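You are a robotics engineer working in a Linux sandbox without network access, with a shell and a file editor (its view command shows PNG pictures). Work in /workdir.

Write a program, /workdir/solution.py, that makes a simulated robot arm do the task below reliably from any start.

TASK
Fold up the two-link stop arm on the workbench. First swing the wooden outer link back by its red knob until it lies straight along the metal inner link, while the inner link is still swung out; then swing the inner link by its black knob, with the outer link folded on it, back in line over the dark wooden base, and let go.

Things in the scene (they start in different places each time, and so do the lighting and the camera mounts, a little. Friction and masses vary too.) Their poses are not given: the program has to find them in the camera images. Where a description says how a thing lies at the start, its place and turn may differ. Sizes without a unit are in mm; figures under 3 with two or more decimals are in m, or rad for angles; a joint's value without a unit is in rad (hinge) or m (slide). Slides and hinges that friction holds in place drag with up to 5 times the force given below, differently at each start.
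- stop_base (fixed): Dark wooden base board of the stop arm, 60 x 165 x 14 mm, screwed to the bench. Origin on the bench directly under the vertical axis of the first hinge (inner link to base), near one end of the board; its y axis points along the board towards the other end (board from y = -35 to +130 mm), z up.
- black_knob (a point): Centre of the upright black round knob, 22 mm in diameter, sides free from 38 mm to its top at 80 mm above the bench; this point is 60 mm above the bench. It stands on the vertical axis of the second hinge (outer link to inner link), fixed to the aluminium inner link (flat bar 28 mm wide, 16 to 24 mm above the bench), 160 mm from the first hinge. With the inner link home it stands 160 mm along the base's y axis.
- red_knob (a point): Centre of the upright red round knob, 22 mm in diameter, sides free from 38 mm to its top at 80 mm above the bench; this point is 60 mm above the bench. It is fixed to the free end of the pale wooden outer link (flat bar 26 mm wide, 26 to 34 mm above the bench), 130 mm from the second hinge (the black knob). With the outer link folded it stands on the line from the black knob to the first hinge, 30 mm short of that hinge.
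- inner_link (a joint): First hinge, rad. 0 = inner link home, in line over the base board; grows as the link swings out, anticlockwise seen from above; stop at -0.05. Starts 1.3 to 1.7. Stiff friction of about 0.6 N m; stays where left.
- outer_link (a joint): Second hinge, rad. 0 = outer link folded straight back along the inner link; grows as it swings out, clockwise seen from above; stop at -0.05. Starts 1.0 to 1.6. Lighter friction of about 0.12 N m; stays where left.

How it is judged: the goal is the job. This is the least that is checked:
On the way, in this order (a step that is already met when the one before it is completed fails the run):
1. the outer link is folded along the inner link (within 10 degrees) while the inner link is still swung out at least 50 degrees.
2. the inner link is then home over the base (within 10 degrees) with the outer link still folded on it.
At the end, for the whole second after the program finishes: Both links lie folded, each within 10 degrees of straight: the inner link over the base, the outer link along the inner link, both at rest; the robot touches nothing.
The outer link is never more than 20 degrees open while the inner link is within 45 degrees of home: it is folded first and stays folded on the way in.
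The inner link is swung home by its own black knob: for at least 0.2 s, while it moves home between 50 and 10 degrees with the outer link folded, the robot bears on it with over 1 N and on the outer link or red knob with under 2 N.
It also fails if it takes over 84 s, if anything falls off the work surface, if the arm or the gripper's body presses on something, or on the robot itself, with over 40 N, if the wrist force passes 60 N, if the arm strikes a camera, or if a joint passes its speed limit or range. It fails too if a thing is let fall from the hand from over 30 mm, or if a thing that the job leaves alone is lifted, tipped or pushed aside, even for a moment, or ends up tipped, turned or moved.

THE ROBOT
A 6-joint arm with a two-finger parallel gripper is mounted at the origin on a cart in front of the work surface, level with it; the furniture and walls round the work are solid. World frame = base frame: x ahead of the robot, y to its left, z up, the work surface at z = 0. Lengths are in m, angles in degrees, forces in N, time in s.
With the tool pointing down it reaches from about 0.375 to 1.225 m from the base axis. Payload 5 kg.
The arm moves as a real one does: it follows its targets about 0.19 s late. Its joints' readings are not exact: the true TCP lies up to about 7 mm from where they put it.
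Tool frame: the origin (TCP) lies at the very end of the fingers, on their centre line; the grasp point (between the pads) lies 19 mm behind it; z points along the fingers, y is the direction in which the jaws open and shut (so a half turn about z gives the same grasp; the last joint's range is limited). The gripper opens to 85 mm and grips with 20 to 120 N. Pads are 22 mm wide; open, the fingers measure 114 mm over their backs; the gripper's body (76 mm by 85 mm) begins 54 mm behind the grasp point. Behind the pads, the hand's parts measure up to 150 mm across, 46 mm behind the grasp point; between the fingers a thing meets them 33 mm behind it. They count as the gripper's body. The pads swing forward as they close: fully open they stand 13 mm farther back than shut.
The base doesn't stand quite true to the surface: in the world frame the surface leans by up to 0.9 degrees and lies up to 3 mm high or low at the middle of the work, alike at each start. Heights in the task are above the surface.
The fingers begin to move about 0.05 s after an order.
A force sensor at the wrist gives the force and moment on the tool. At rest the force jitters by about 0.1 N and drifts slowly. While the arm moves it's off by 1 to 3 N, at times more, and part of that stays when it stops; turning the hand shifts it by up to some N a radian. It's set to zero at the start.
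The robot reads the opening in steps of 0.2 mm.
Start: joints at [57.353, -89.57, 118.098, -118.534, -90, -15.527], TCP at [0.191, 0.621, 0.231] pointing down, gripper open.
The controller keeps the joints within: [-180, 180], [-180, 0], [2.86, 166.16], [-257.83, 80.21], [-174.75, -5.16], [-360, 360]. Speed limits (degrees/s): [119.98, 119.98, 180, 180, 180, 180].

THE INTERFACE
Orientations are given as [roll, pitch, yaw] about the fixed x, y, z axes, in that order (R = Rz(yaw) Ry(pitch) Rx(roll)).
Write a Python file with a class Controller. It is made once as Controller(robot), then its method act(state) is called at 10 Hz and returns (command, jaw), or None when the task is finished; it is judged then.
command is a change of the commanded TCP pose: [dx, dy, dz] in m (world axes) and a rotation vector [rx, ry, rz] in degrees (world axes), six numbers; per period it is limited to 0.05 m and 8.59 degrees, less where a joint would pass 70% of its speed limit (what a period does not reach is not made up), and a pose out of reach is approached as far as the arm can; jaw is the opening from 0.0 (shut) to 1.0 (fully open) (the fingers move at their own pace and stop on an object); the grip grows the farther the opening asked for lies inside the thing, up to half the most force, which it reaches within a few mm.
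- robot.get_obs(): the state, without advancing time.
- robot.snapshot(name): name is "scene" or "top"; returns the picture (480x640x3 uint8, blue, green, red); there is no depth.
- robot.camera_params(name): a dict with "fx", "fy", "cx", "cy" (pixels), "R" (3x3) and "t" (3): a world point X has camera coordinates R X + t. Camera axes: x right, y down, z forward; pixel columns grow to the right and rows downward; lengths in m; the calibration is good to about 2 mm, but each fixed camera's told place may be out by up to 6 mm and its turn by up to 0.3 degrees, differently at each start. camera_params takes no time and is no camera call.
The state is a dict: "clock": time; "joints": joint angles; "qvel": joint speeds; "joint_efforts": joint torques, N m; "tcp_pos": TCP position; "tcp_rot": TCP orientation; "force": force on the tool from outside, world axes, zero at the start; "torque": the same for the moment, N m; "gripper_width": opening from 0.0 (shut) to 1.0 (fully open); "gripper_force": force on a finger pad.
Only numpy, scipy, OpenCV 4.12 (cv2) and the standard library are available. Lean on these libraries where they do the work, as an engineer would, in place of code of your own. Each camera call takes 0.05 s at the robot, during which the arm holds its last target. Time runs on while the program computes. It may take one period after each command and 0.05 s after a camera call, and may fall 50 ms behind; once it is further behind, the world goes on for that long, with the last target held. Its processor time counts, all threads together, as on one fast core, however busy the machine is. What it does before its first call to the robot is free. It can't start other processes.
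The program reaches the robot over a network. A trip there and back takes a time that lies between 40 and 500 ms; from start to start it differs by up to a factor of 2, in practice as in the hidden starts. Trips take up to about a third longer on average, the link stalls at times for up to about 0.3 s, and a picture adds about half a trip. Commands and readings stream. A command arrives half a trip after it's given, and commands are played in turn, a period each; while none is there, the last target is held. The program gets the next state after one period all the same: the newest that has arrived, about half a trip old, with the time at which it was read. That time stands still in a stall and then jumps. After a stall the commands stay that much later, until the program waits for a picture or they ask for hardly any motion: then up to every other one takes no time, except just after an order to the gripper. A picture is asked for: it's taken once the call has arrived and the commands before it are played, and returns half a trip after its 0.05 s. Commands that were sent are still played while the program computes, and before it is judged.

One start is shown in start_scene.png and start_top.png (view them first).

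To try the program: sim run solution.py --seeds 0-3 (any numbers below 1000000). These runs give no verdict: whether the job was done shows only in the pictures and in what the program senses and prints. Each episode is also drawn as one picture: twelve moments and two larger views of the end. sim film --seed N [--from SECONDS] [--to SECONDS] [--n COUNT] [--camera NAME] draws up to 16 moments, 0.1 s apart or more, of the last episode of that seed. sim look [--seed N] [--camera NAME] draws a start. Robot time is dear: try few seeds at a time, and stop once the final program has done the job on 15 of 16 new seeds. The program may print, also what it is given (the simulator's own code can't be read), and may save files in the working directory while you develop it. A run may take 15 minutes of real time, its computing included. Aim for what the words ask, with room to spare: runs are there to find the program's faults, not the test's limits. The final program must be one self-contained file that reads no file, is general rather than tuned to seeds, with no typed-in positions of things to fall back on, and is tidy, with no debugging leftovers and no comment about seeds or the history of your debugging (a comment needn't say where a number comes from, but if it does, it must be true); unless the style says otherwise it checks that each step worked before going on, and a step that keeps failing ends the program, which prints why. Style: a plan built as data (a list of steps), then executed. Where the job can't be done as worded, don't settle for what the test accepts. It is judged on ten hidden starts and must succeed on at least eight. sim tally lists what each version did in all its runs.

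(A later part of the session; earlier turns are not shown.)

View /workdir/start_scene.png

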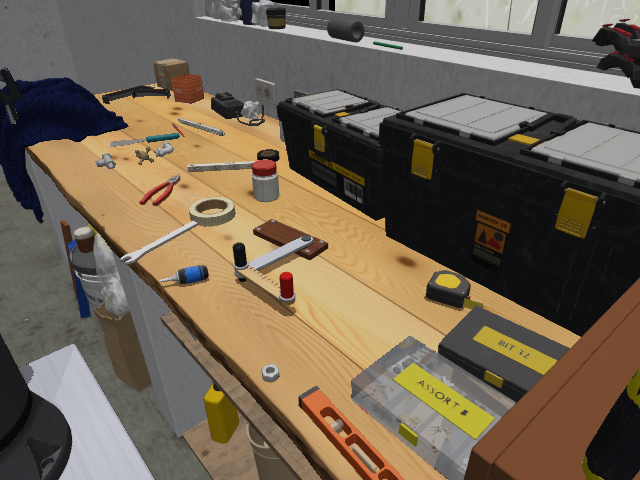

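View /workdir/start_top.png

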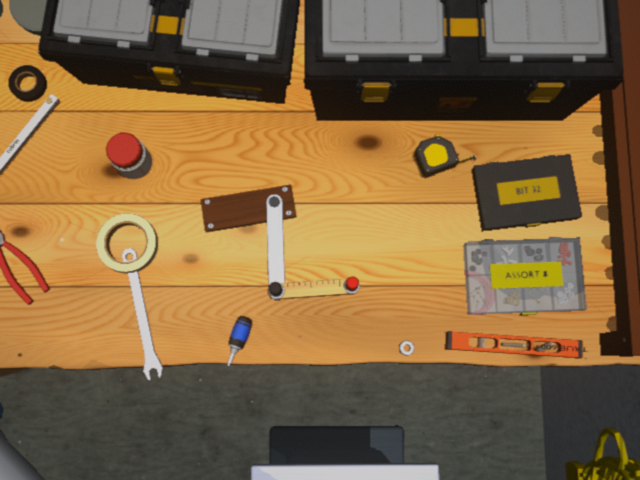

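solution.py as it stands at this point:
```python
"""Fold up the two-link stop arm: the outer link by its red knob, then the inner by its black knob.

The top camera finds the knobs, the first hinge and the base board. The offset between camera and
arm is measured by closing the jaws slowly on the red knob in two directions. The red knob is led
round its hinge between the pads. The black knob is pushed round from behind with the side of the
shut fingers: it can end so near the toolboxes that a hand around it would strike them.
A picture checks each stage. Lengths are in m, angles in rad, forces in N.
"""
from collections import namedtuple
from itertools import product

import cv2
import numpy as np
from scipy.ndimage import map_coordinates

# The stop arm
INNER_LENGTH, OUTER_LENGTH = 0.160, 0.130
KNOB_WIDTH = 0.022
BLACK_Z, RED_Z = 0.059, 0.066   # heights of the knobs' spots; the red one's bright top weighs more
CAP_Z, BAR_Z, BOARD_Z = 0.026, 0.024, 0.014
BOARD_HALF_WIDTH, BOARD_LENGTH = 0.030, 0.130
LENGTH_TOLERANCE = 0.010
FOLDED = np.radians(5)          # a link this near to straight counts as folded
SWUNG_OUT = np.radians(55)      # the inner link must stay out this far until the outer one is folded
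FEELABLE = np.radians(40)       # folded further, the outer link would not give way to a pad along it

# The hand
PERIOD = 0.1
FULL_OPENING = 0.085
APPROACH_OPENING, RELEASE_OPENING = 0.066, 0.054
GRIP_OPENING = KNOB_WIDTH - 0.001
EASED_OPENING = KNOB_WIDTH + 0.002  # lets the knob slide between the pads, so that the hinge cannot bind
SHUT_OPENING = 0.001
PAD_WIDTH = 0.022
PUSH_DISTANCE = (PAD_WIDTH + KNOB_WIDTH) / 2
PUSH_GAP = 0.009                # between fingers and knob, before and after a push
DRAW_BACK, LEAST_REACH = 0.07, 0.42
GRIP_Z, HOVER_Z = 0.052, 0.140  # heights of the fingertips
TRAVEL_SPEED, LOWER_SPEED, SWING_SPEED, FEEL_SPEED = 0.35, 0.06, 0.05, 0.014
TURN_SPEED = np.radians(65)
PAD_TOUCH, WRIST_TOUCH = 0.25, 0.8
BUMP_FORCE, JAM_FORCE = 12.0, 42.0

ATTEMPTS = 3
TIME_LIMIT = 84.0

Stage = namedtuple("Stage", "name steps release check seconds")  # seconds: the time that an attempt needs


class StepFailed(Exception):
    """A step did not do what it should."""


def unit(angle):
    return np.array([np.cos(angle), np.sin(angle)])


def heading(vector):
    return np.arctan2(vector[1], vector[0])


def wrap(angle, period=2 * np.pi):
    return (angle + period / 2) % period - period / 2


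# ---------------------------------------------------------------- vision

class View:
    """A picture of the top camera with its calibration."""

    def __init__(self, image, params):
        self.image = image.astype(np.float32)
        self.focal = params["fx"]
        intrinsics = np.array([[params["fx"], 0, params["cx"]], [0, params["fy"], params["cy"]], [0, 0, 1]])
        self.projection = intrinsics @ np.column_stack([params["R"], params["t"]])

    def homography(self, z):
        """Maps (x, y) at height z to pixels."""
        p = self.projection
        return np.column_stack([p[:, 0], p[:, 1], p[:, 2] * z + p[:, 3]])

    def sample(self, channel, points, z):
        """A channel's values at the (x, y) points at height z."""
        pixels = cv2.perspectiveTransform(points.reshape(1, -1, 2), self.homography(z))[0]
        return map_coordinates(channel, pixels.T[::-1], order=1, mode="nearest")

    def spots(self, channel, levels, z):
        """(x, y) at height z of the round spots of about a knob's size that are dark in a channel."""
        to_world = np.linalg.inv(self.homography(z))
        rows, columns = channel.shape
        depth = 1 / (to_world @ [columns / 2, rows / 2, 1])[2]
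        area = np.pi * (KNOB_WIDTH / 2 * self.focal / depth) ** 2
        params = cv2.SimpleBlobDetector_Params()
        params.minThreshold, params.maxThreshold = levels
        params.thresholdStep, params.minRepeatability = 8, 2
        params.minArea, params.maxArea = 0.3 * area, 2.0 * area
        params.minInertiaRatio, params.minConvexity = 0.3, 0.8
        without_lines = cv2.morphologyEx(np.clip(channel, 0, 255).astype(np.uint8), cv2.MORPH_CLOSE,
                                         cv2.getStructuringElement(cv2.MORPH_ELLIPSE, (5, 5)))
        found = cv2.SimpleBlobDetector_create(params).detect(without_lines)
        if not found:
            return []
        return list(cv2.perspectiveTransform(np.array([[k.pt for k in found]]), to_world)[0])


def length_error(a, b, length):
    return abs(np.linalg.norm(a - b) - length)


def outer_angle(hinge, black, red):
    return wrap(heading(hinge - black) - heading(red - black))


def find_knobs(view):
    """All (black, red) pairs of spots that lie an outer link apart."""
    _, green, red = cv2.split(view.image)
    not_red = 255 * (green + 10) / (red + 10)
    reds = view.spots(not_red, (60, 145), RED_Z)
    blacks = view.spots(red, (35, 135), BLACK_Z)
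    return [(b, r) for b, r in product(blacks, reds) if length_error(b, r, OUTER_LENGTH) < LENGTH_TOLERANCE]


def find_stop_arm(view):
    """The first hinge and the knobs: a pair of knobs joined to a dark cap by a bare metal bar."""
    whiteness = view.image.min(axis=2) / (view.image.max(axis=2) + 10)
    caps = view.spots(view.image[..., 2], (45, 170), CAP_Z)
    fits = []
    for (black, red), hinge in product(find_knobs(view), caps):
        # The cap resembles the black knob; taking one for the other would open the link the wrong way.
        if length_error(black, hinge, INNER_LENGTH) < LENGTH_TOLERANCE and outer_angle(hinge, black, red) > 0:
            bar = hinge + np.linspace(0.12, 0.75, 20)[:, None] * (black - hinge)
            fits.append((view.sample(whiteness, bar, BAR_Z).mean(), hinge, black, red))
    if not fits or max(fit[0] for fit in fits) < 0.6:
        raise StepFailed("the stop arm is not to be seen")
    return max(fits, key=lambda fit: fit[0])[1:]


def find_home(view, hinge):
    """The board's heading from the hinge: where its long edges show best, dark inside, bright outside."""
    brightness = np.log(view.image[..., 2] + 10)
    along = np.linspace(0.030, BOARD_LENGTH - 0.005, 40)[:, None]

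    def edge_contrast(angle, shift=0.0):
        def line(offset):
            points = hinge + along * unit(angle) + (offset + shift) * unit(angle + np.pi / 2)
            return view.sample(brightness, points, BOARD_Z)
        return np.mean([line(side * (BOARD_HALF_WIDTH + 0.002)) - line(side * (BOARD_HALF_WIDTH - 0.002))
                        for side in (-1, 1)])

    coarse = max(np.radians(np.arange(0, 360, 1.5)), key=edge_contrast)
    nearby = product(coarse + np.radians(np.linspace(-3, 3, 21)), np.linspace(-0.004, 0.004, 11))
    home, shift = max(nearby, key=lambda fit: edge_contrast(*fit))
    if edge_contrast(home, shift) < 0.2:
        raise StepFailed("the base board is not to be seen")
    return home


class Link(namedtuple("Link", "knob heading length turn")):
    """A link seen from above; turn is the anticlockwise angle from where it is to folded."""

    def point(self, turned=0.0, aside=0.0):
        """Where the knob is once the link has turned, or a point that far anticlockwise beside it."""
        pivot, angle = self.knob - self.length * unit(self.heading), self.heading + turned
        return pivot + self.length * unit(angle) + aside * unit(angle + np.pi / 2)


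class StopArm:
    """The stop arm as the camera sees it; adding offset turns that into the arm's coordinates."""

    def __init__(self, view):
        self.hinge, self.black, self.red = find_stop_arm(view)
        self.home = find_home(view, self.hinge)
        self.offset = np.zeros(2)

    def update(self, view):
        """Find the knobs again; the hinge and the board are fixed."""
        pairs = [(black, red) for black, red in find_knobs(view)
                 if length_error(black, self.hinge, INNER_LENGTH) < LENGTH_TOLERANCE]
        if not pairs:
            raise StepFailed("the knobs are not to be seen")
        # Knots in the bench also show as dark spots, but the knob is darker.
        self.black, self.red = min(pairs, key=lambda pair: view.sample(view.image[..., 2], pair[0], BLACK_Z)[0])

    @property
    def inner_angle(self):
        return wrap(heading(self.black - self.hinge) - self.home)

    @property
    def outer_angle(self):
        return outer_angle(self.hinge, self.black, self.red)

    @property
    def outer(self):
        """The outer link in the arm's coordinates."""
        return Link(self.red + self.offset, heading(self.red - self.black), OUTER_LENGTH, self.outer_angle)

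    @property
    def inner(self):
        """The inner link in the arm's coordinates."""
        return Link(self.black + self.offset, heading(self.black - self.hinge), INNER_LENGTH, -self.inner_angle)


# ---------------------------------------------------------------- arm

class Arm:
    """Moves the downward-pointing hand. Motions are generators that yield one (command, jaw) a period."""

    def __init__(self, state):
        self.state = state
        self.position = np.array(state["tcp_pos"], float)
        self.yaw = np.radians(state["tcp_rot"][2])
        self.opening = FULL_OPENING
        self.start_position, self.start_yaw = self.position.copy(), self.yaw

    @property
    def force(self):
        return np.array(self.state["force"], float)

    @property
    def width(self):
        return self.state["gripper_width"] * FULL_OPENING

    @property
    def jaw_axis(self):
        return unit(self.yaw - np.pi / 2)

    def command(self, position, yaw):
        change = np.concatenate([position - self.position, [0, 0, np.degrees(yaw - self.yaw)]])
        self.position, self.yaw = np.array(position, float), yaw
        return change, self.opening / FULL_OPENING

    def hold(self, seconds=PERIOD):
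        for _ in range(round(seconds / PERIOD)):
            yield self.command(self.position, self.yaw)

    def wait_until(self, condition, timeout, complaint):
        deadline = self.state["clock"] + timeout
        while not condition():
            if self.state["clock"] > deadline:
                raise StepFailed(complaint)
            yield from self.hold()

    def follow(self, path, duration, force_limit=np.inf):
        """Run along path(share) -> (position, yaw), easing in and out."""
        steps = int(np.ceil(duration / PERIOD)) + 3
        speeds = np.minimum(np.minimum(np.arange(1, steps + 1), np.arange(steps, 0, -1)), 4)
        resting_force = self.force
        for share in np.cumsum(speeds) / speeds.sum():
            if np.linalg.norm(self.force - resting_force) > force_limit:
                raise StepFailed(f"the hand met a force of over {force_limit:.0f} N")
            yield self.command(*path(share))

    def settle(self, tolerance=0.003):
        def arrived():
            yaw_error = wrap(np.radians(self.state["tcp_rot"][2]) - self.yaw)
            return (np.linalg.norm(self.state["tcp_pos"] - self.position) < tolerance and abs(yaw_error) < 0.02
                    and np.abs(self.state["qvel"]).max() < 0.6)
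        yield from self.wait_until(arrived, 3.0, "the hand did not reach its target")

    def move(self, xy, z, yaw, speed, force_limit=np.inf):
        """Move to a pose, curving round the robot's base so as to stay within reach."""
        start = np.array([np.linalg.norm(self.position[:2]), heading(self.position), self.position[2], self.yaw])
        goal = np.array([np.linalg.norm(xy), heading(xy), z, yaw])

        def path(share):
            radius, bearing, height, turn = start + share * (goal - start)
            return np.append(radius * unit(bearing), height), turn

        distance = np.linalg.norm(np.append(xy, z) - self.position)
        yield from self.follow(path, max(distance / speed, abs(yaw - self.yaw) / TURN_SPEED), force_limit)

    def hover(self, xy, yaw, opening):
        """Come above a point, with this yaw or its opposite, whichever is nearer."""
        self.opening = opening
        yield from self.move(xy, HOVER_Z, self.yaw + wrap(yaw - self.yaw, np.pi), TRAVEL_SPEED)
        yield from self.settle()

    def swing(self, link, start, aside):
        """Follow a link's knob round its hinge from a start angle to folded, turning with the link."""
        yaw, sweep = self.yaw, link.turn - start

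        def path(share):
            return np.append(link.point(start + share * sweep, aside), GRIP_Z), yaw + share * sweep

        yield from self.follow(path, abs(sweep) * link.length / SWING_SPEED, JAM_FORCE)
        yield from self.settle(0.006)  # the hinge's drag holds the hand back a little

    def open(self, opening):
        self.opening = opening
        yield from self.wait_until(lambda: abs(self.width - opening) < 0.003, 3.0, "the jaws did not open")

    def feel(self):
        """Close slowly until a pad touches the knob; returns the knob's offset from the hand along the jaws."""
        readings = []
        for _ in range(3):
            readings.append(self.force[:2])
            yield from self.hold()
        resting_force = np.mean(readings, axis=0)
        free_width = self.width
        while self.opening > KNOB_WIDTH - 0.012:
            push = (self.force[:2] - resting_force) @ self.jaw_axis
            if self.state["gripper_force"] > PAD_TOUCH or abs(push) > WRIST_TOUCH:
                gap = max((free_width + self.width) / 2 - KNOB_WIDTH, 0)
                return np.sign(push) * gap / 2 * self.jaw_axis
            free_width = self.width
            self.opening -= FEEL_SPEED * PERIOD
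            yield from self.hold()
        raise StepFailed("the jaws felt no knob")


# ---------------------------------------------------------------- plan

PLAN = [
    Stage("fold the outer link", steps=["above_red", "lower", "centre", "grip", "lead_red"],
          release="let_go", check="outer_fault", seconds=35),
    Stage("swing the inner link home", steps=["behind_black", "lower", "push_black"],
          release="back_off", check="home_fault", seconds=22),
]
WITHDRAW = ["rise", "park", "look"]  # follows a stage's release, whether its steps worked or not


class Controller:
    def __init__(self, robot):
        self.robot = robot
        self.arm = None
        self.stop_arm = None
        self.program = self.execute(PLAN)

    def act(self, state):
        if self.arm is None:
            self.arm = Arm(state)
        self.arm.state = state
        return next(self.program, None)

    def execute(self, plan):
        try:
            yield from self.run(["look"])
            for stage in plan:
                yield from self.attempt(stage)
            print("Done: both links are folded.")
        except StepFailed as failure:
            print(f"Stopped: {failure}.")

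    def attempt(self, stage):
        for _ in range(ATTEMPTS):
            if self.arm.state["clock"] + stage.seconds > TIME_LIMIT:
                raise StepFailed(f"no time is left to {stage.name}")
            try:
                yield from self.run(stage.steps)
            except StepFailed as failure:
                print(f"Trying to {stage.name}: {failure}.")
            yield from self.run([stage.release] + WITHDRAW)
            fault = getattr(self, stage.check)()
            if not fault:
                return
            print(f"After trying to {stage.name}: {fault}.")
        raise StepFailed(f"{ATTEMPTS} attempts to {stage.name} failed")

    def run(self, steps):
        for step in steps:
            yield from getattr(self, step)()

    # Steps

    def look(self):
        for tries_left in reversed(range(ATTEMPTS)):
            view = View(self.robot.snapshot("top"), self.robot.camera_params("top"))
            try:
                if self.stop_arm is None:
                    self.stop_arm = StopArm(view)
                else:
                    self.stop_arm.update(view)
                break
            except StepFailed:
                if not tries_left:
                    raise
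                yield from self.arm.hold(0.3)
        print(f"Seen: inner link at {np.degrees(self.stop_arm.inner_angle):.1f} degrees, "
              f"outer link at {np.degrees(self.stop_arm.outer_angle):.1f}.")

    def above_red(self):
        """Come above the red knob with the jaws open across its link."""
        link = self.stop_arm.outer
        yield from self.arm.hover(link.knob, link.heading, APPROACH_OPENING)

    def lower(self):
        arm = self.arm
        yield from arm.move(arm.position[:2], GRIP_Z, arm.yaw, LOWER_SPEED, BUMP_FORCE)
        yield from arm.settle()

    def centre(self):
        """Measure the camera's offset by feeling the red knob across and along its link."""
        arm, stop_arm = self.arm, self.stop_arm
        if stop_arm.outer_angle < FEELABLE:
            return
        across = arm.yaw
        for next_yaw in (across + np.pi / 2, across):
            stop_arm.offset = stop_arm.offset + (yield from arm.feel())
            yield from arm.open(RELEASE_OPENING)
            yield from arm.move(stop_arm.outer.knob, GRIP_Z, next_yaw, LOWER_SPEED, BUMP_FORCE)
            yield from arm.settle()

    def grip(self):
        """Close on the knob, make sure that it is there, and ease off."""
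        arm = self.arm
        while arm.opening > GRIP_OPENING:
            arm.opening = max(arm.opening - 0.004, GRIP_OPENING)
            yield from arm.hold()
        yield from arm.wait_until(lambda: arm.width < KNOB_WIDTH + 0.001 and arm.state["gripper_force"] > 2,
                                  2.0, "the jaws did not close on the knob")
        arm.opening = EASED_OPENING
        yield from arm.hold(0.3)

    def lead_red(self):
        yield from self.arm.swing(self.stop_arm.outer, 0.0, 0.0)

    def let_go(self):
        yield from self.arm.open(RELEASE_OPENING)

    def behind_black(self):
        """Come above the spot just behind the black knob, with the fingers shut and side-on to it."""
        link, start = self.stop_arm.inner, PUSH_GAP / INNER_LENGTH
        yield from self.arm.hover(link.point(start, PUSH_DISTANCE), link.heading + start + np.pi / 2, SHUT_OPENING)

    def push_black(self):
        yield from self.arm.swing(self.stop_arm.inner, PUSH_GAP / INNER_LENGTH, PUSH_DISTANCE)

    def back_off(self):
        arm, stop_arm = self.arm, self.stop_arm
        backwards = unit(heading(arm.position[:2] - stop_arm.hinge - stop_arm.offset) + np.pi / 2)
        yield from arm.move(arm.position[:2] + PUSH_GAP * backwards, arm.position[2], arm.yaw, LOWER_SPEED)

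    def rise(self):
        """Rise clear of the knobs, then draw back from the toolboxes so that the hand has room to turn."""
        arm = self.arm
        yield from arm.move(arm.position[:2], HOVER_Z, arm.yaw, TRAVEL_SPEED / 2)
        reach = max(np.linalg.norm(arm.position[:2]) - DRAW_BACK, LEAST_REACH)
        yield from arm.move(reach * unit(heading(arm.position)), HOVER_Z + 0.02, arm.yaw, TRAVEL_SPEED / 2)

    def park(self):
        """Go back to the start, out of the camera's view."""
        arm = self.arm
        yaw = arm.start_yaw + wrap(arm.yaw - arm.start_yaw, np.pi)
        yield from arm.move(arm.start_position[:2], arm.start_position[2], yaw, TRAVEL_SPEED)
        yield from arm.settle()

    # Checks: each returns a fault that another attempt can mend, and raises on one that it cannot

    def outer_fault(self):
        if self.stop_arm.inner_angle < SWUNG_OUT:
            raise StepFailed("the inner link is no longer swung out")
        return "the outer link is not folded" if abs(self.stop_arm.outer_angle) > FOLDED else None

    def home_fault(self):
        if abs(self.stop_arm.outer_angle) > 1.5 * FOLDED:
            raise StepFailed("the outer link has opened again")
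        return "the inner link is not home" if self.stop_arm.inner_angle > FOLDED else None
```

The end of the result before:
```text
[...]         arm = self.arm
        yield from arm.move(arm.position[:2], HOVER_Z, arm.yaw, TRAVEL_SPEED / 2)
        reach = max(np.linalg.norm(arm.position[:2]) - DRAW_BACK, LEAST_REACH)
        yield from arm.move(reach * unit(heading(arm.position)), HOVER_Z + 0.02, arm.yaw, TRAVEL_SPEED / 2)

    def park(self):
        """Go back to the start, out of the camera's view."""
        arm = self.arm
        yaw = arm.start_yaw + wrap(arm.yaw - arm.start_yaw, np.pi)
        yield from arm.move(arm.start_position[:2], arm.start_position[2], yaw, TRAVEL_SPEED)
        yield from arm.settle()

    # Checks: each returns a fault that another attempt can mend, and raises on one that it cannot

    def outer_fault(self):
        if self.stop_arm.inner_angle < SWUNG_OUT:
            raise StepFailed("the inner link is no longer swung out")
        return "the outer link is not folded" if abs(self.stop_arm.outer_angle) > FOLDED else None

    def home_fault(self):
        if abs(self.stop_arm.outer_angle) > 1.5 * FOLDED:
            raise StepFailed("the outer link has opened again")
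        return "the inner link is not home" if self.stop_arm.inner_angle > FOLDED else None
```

```bash
cd /workdir; python3 - <<'E'
s=open('solution.py').read()
s=s.replace('''            try:
                if self.stop_arm is None:''','''            cv2.imwrite("data/j_%02d.png" % self.arm.state["clock"], view.image.astype(np.uint8))
            try:
                if self.stop_arm is None:''')
open('jar_test.py','w').write(s)
E
sim run jar_test.py --seeds 78; python3 -c "
import cv2,glob,numpy as np
f=sorted(glob.glob('data/j_*'));a,b=cv2.imread(f[0]),cv2.imread(f[-1])
cv2.imwrite('m.png',np.hstack([b,cv2.convertScaleAbs(cv2.absdiff(a,b),alpha=3)]))"; sim film --seed 78 --from 38 --to 43 --n 4 --camera scene
```

View /workdir/m.png

```text
seed 78: ran (52.01 s, 0.08 s of it while the program computed)
  peaks (forces smoothed over 0.04 s; joint_speed as a share of its limit): {'wrist_N': 13.18, 'joint_speed': 0.48}
  printed:
    Seen: inner link at 82.1 degrees, outer link at 76.4.
    Seen: inner link at 82.1 degrees, outer link at 0.8.
    Seen: inner link at 1.0 degrees, outer link at 0.6.
    Done: both links are folded.
seed 78 drawn, picture: /workdir/pics/film_20_78.png
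1 run
picture: /workdir/pics/part_2_78.png
```

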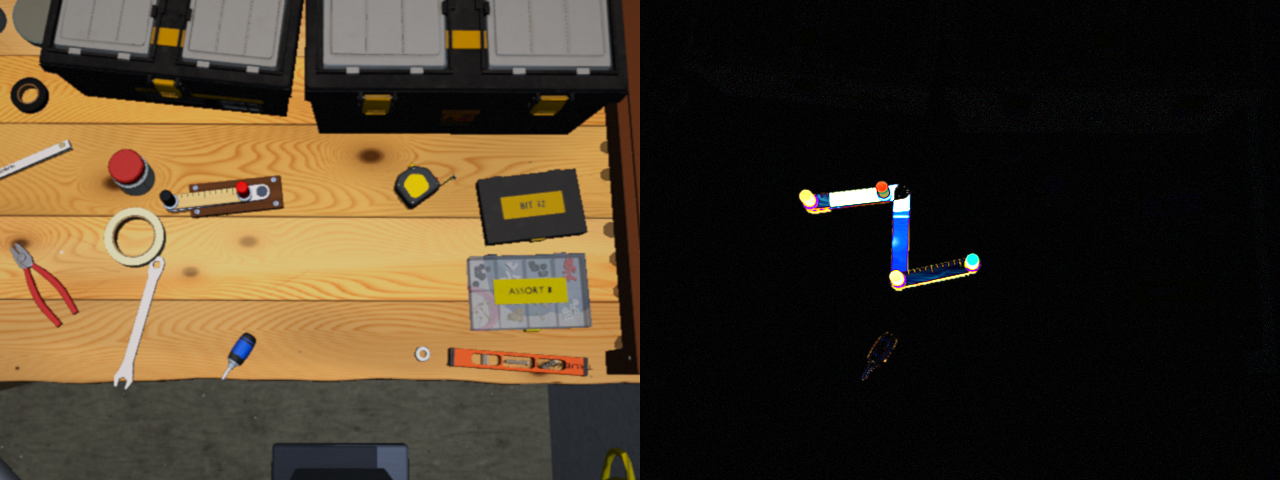

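```bash
cd /workdir; sim run solution.py --seeds 1000-1007 | grep -v printed
```

```text
seed 1000: ran (50.01 s, 0.08 s of it while the program computed)
  peaks (forces smoothed over 0.04 s; joint_speed as a share of its limit): {'wrist_N': 11.47, 'joint_speed': 0.5}
    Seen: inner link at 85.8 degrees, outer link at 63.5.
    Seen: inner link at 85.3 degrees, outer link at 1.3.
    Seen: inner link at 0.7 degrees, outer link at 0.9.
    Done: both links are folded.
seed 1001: ran (52.05 s, 0.08 s of it while the program computed)
  peaks (forces smoothed over 0.04 s; joint_speed as a share of its limit): {'wrist_N': 10.66, 'joint_speed': 0.51}
    Seen: inner link at 76.0 degrees, outer link at 63.0.
    Seen: inner link at 76.9 degrees, outer link at 1.1.
    Seen: inner link at 2.5 degrees, outer link at -0.7.
    Done: both links are folded.
seed 1002: ran (48.67 s, 0.08 s of it while the program computed)
  peaks (forces smoothed over 0.04 s; joint_speed as a share of its limit): {'wrist_N': 12.21, 'joint_speed': 0.36}
    Seen: inner link at 82.1 degrees, outer link at 75.7.
    Seen: inner link at 82.8 degrees, outer link at 0.3.
    Seen: inner link at 1.6 degrees, outer link at 0.1.
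    Done: both links are folded.
seed 1003: ran (52.26 s, 0.08 s of it while the program computed)
  peaks (forces smoothed over 0.04 s; joint_speed as a share of its limit): {'wrist_N': 13.09, 'joint_speed': 0.5}
    Seen: inner link at 92.0 degrees, outer link at 81.7.
    Seen: inner link at 91.6 degrees, outer link at 1.0.
    Seen: inner link at 1.4 degrees, outer link at 0.4.
    Done: both links are folded.
seed 1004: ran (50.33 s, 0.08 s of it while the program computed)
  peaks (forces smoothed over 0.04 s; joint_speed as a share of its limit): {'wrist_N': 13.18, 'joint_speed': 0.5}
    Seen: inner link at 87.4 degrees, outer link at 85.2.
    Seen: inner link at 88.1 degrees, outer link at 1.7.
    Seen: inner link at 1.2 degrees, outer link at 1.4.
    Done: both links are folded.
seed 1005: ran (52.96 s, 0.07 s of it while the program computed)
  peaks (forces smoothed over 0.04 s; joint_speed as a share of its limit): {'wrist_N': 12.84, 'joint_speed': 0.5}
    Seen: inner link at 92.4 degrees, outer link at 88.8.
    Seen: inner link at 92.9 degrees, outer link at 1.8.
    Seen: inner link at 2.4 degrees, outer link at 1.1.
    Done: both links are folded.
seed 1006: ran (52.76 s, 0.08 s of it while the program computed)
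  peaks (forces smoothed over 0.04 s; joint_speed as a share of its limit): {'wrist_N': 10.79, 'joint_speed': 0.49}
    Seen: inner link at 92.3 degrees, outer link at 67.7.
    Seen: inner link at 91.7 degrees, outer link at 1.0.
    Seen: inner link at 2.5 degrees, outer link at -0.1.
    Done: both links are folded.
seed 1007: ran (50.18 s, 0.08 s of it while the program computed)
  peaks (forces smoothed over 0.04 s; joint_speed as a share of its limit): {'wrist_N': 13.09, 'joint_speed': 0.36}
    Seen: inner link at 87.6 degrees, outer link at 87.3.
    Seen: inner link at 88.0 degrees, outer link at 0.7.
    Seen: inner link at 1.3 degrees, outer link at 0.6.
    Done: both links are folded.
seed 1000 drawn, picture: /workdir/pics/film_28_1000.png
seed 1001 drawn, picture: /workdir/pics/film_28_1001.png
seed 1002 drawn, picture: /workdir/pics/film_28_1002.png
seed 1003 drawn, picture: /workdir/pics/film_28_1003.png
seed 1004 drawn, picture: /workdir/pics/film_28_1004.png
seed 1005 drawn, picture: /workdir/pics/film_28_1005.png
seed 1006 drawn, picture: /workdir/pics/film_28_1006.png
seed 1007 drawn, picture: /workdir/pics/film_28_1007.png
8 run
```

```bash
cd /workdir; sim run solution.py --seeds 1008-1015 | grep -v -e printed -e drawn; python3 -c "
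import cv2,glob,numpy as np
T=[cv2.imread(glob.glob('pics/film_*_%d.png'%s)[0])[740:1040,50:500] for s in range(1000,1016)]
cv2.imwrite('m.png',np.vstack([np.hstack(T[i:i+4]) for i in range(0,16,4)]))"; sim tally
```

View /workdir/m.png

```text
seed 1008: ran (52.25 s, 0.08 s of it while the program computed)
  peaks (forces smoothed over 0.04 s; joint_speed as a share of its limit): {'wrist_N': 10.29, 'joint_speed': 0.51}
    Seen: inner link at 96.7 degrees, outer link at 86.1.
    Seen: inner link at 96.6 degrees, outer link at 1.2.
    Seen: inner link at 1.3 degrees, outer link at 0.6.
    Done: both links are folded.
seed 1009: ran (51.81 s, 0.08 s of it while the program computed)
  peaks (forces smoothed over 0.04 s; joint_speed as a share of its limit): {'wrist_N': 11.15, 'joint_speed': 0.5}
    Seen: inner link at 93.2 degrees, outer link at 76.8.
    Seen: inner link at 93.8 degrees, outer link at 1.3.
    Seen: inner link at 2.4 degrees, outer link at 0.5.
    Done: both links are folded.
seed 1010: ran (52.6 s, 0.08 s of it while the program computed)
  peaks (forces smoothed over 0.04 s; joint_speed as a share of its limit): {'wrist_N': 9.89, 'joint_speed': 0.48}
    Seen: inner link at 93.5 degrees, outer link at 81.5.
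    Seen: inner link at 92.9 degrees, outer link at 2.0.
    Seen: inner link at 2.3 degrees, outer link at -0.4.
    Done: both links are folded.
seed 1011: stopped at 39.83 s: the arm or the gripper's body pressed on something with over 40 N (gripper body/arm wrist3 on toolbox_big_c5) (39.83 s, 0.08 s of it while the program computed)
  peaks (forces smoothed over 0.04 s; joint_speed as a share of its limit): {'wrist_N': 48.18, 'joint_speed': 0.36}
    Seen: inner link at 76.8 degrees, outer link at 70.6.
    Seen: inner link at 76.3 degrees, outer link at 0.6.
seed 1012: ran (50.24 s, 0.08 s of it while the program computed)
  peaks (forces smoothed over 0.04 s; joint_speed as a share of its limit): {'wrist_N': 12.7, 'joint_speed': 0.5}
    Seen: inner link at 85.8 degrees, outer link at 80.3.
    Seen: inner link at 85.5 degrees, outer link at 0.6.
    Seen: inner link at 0.6 degrees, outer link at 0.7.
    Done: both links are folded.
seed 1013: ran (53.08 s, 0.07 s of it while the program computed)
  peaks (forces smoothed over 0.04 s; joint_speed as a share of its limit): {'wrist_N': 9.68, 'joint_speed': 0.49}
    Seen: inner link at 90.4 degrees, outer link at 65.2.
    Seen: inner link at 89.9 degrees, outer link at 1.5.
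    Seen: inner link at 1.0 degrees, outer link at -0.1.
    Done: both links are folded.
seed 1014: ran (52.02 s, 0.08 s of it while the program computed)
  peaks (forces smoothed over 0.04 s; joint_speed as a share of its limit): {'wrist_N': 7.06, 'joint_speed': 0.49}
    Seen: inner link at 86.4 degrees, outer link at 65.1.
    Seen: inner link at 85.5 degrees, outer link at 0.8.
    Seen: inner link at 1.4 degrees, outer link at 0.1.
    Done: both links are folded.
seed 1015: ran (47.93 s, 0.07 s of it while the program computed)
  peaks (forces smoothed over 0.04 s; joint_speed as a share of its limit): {'wrist_N': 10.41, 'joint_speed': 0.49}
    Seen: inner link at 75.6 degrees, outer link at 61.4.
    Seen: inner link at 75.1 degrees, outer link at 1.4.
    Seen: inner link at 3.6 degrees, outer link at 0.7.
    Done: both links are folded.
8 run
version 1, cap.py: 6 runs, on seeds 0-5; peak wrist force 0 N, highest fall 0 mm, largest shift of a thing to be left alone 2 mm
version 2, solution.py: 1 runs, on seeds 0; peak wrist force 45 N, highest fall 0 mm, largest shift of a thing to be left alone 0 mm
version 3, solution.py: 3 runs, on seeds 0-2; peak wrist force 12 N, highest fall 0 mm, largest shift of a thing to be left alone 1 mm
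version 4, solution.py: 4 runs, on seeds 13,28-29,58; peak wrist force 49 N, highest fall 0 mm, largest shift of a thing to be left alone 1 mm
version 5, solution.py: 4 runs, on seeds 15-16,28,58; peak wrist force 14 N, highest fall 0 mm, largest shift of a thing to be left alone 1 mm
version 6, retry_test.py: 1 runs, on seeds 3; peak wrist force 10 N, highest fall 0 mm, largest shift of a thing to be left alone 0 mm
version 7, jar_test.py: 1 runs, on seeds 78; peak wrist force 13 N, highest fall 0 mm, largest shift of a thing to be left alone 1 mm
version 8, solution.py as it stands: 16 runs, on seeds 1000-1015; peak wrist force 48 N, highest fall 0 mm, largest shift of a thing to be left alone 1 mm
```

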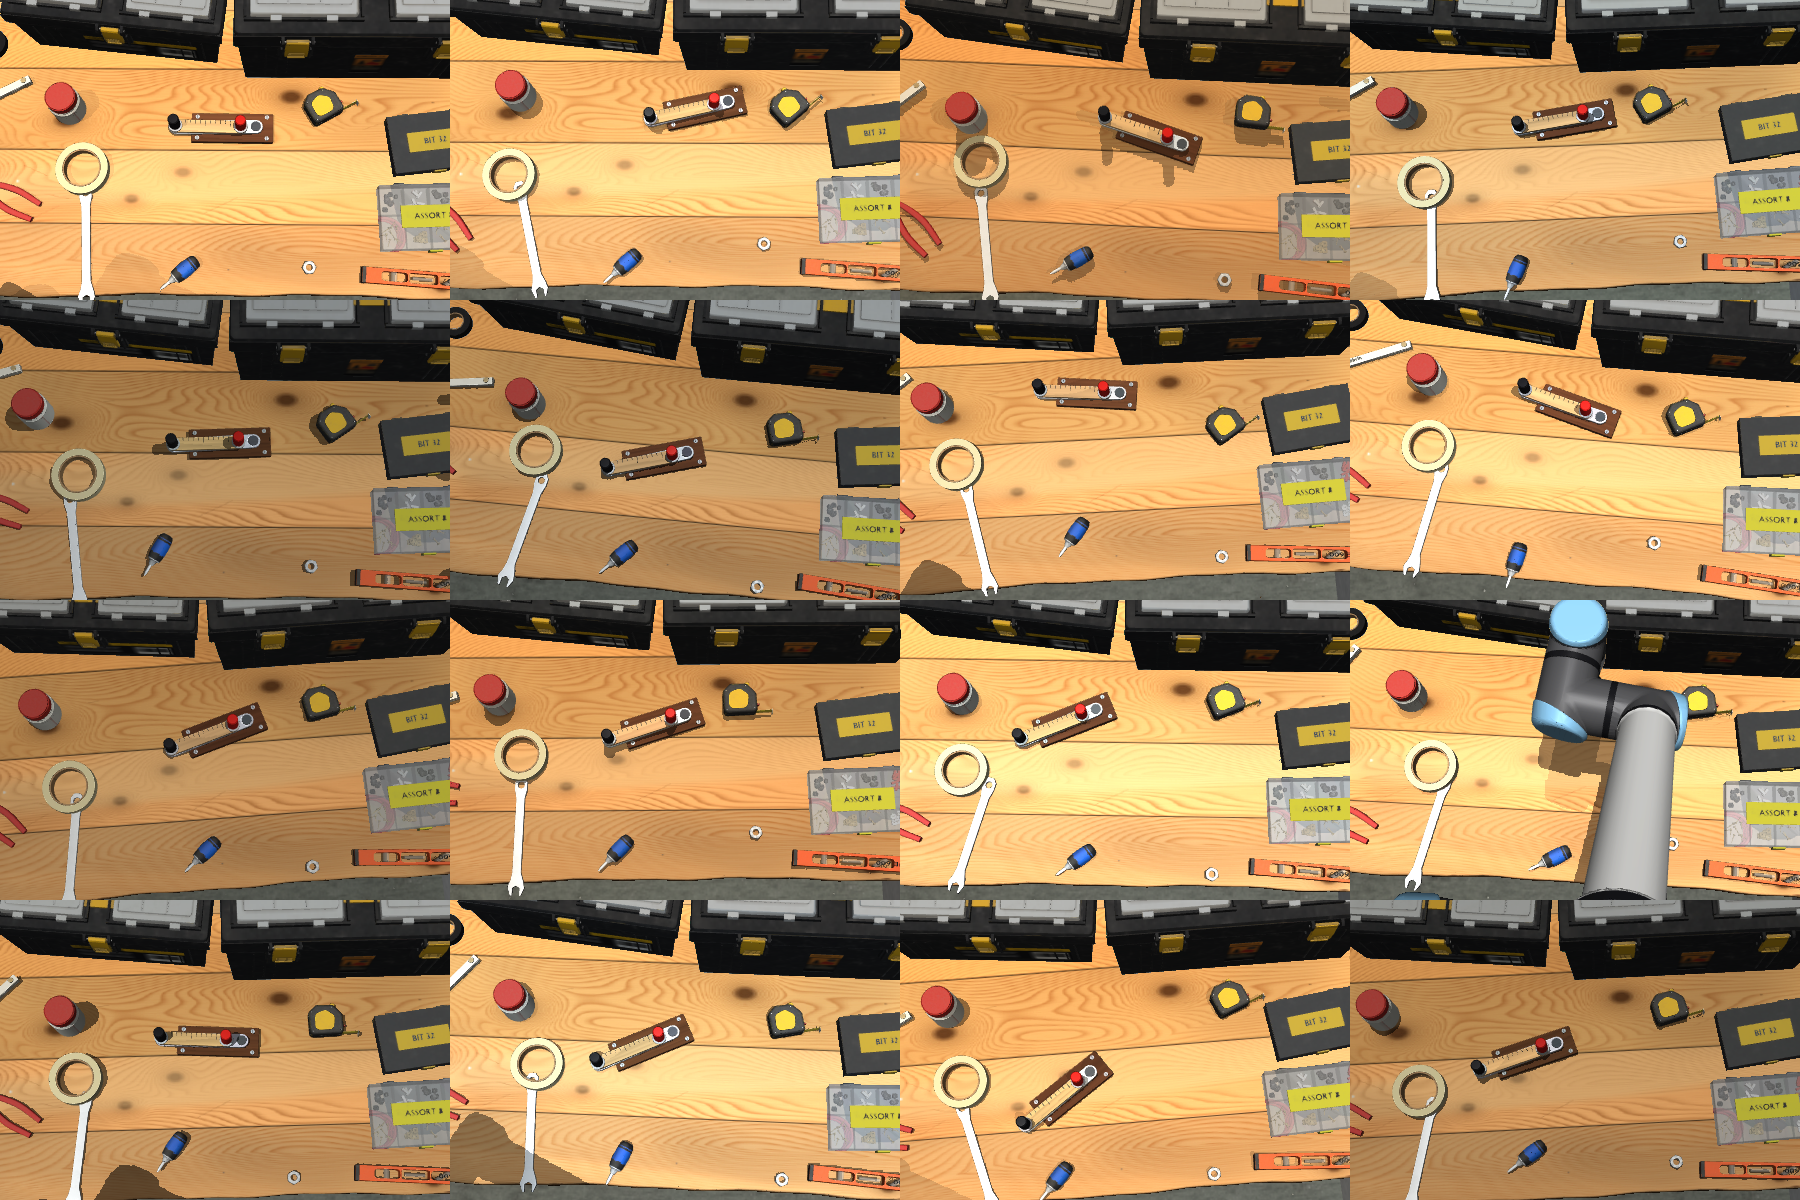

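```bash
cd /workdir; cp pics/film_*_1011.png m.png; f=$(sim look --seed 1011 --camera top | awk '{print $2}'); python3 -c "
import cv2,numpy as np
a=cv2.imread('m.png')[675:]; b=cv2.resize(cv2.imread('$f'),(600,450)); cv2.imwrite('m.png',np.hstack([b,a[:450]]))"; rm -rf t?.py tv.py v0.py cap.py jar_test.py retry_test.py m?.png data looks __pycache__; grep -n -i -e dbg -e seed -e pickle solution.py; ls
```

View /workdir/m.png

```text
m.png
pics
solution.py
start_scene.png
start_top.png
```

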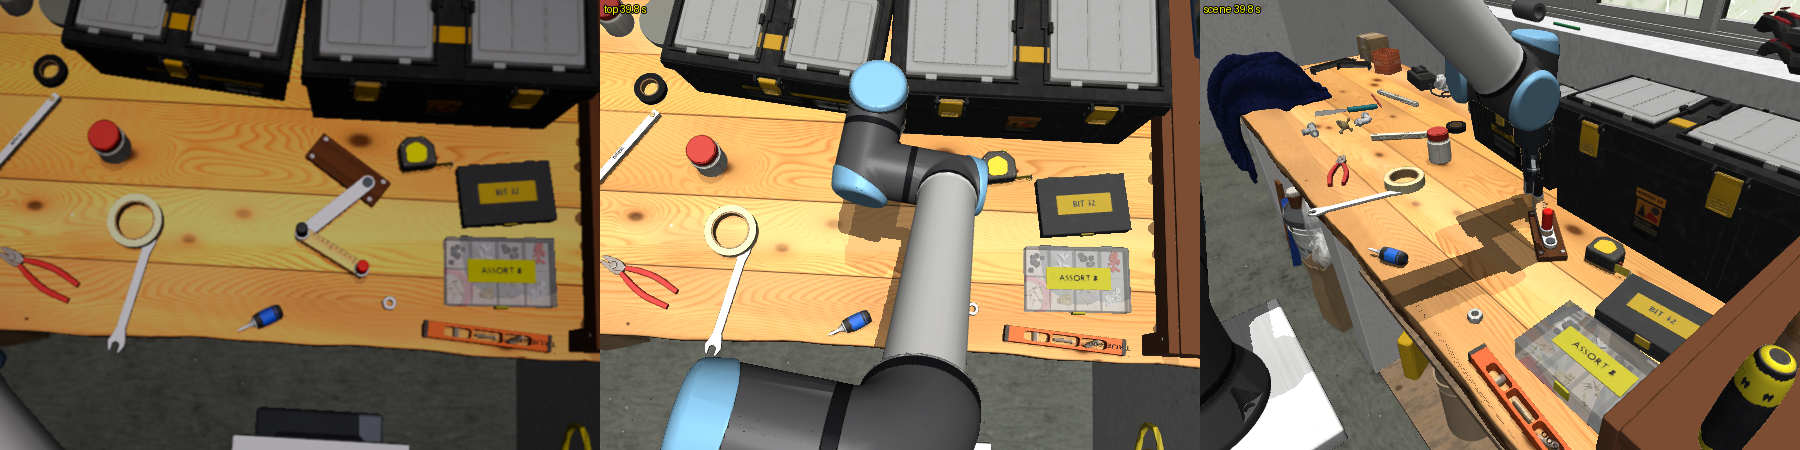

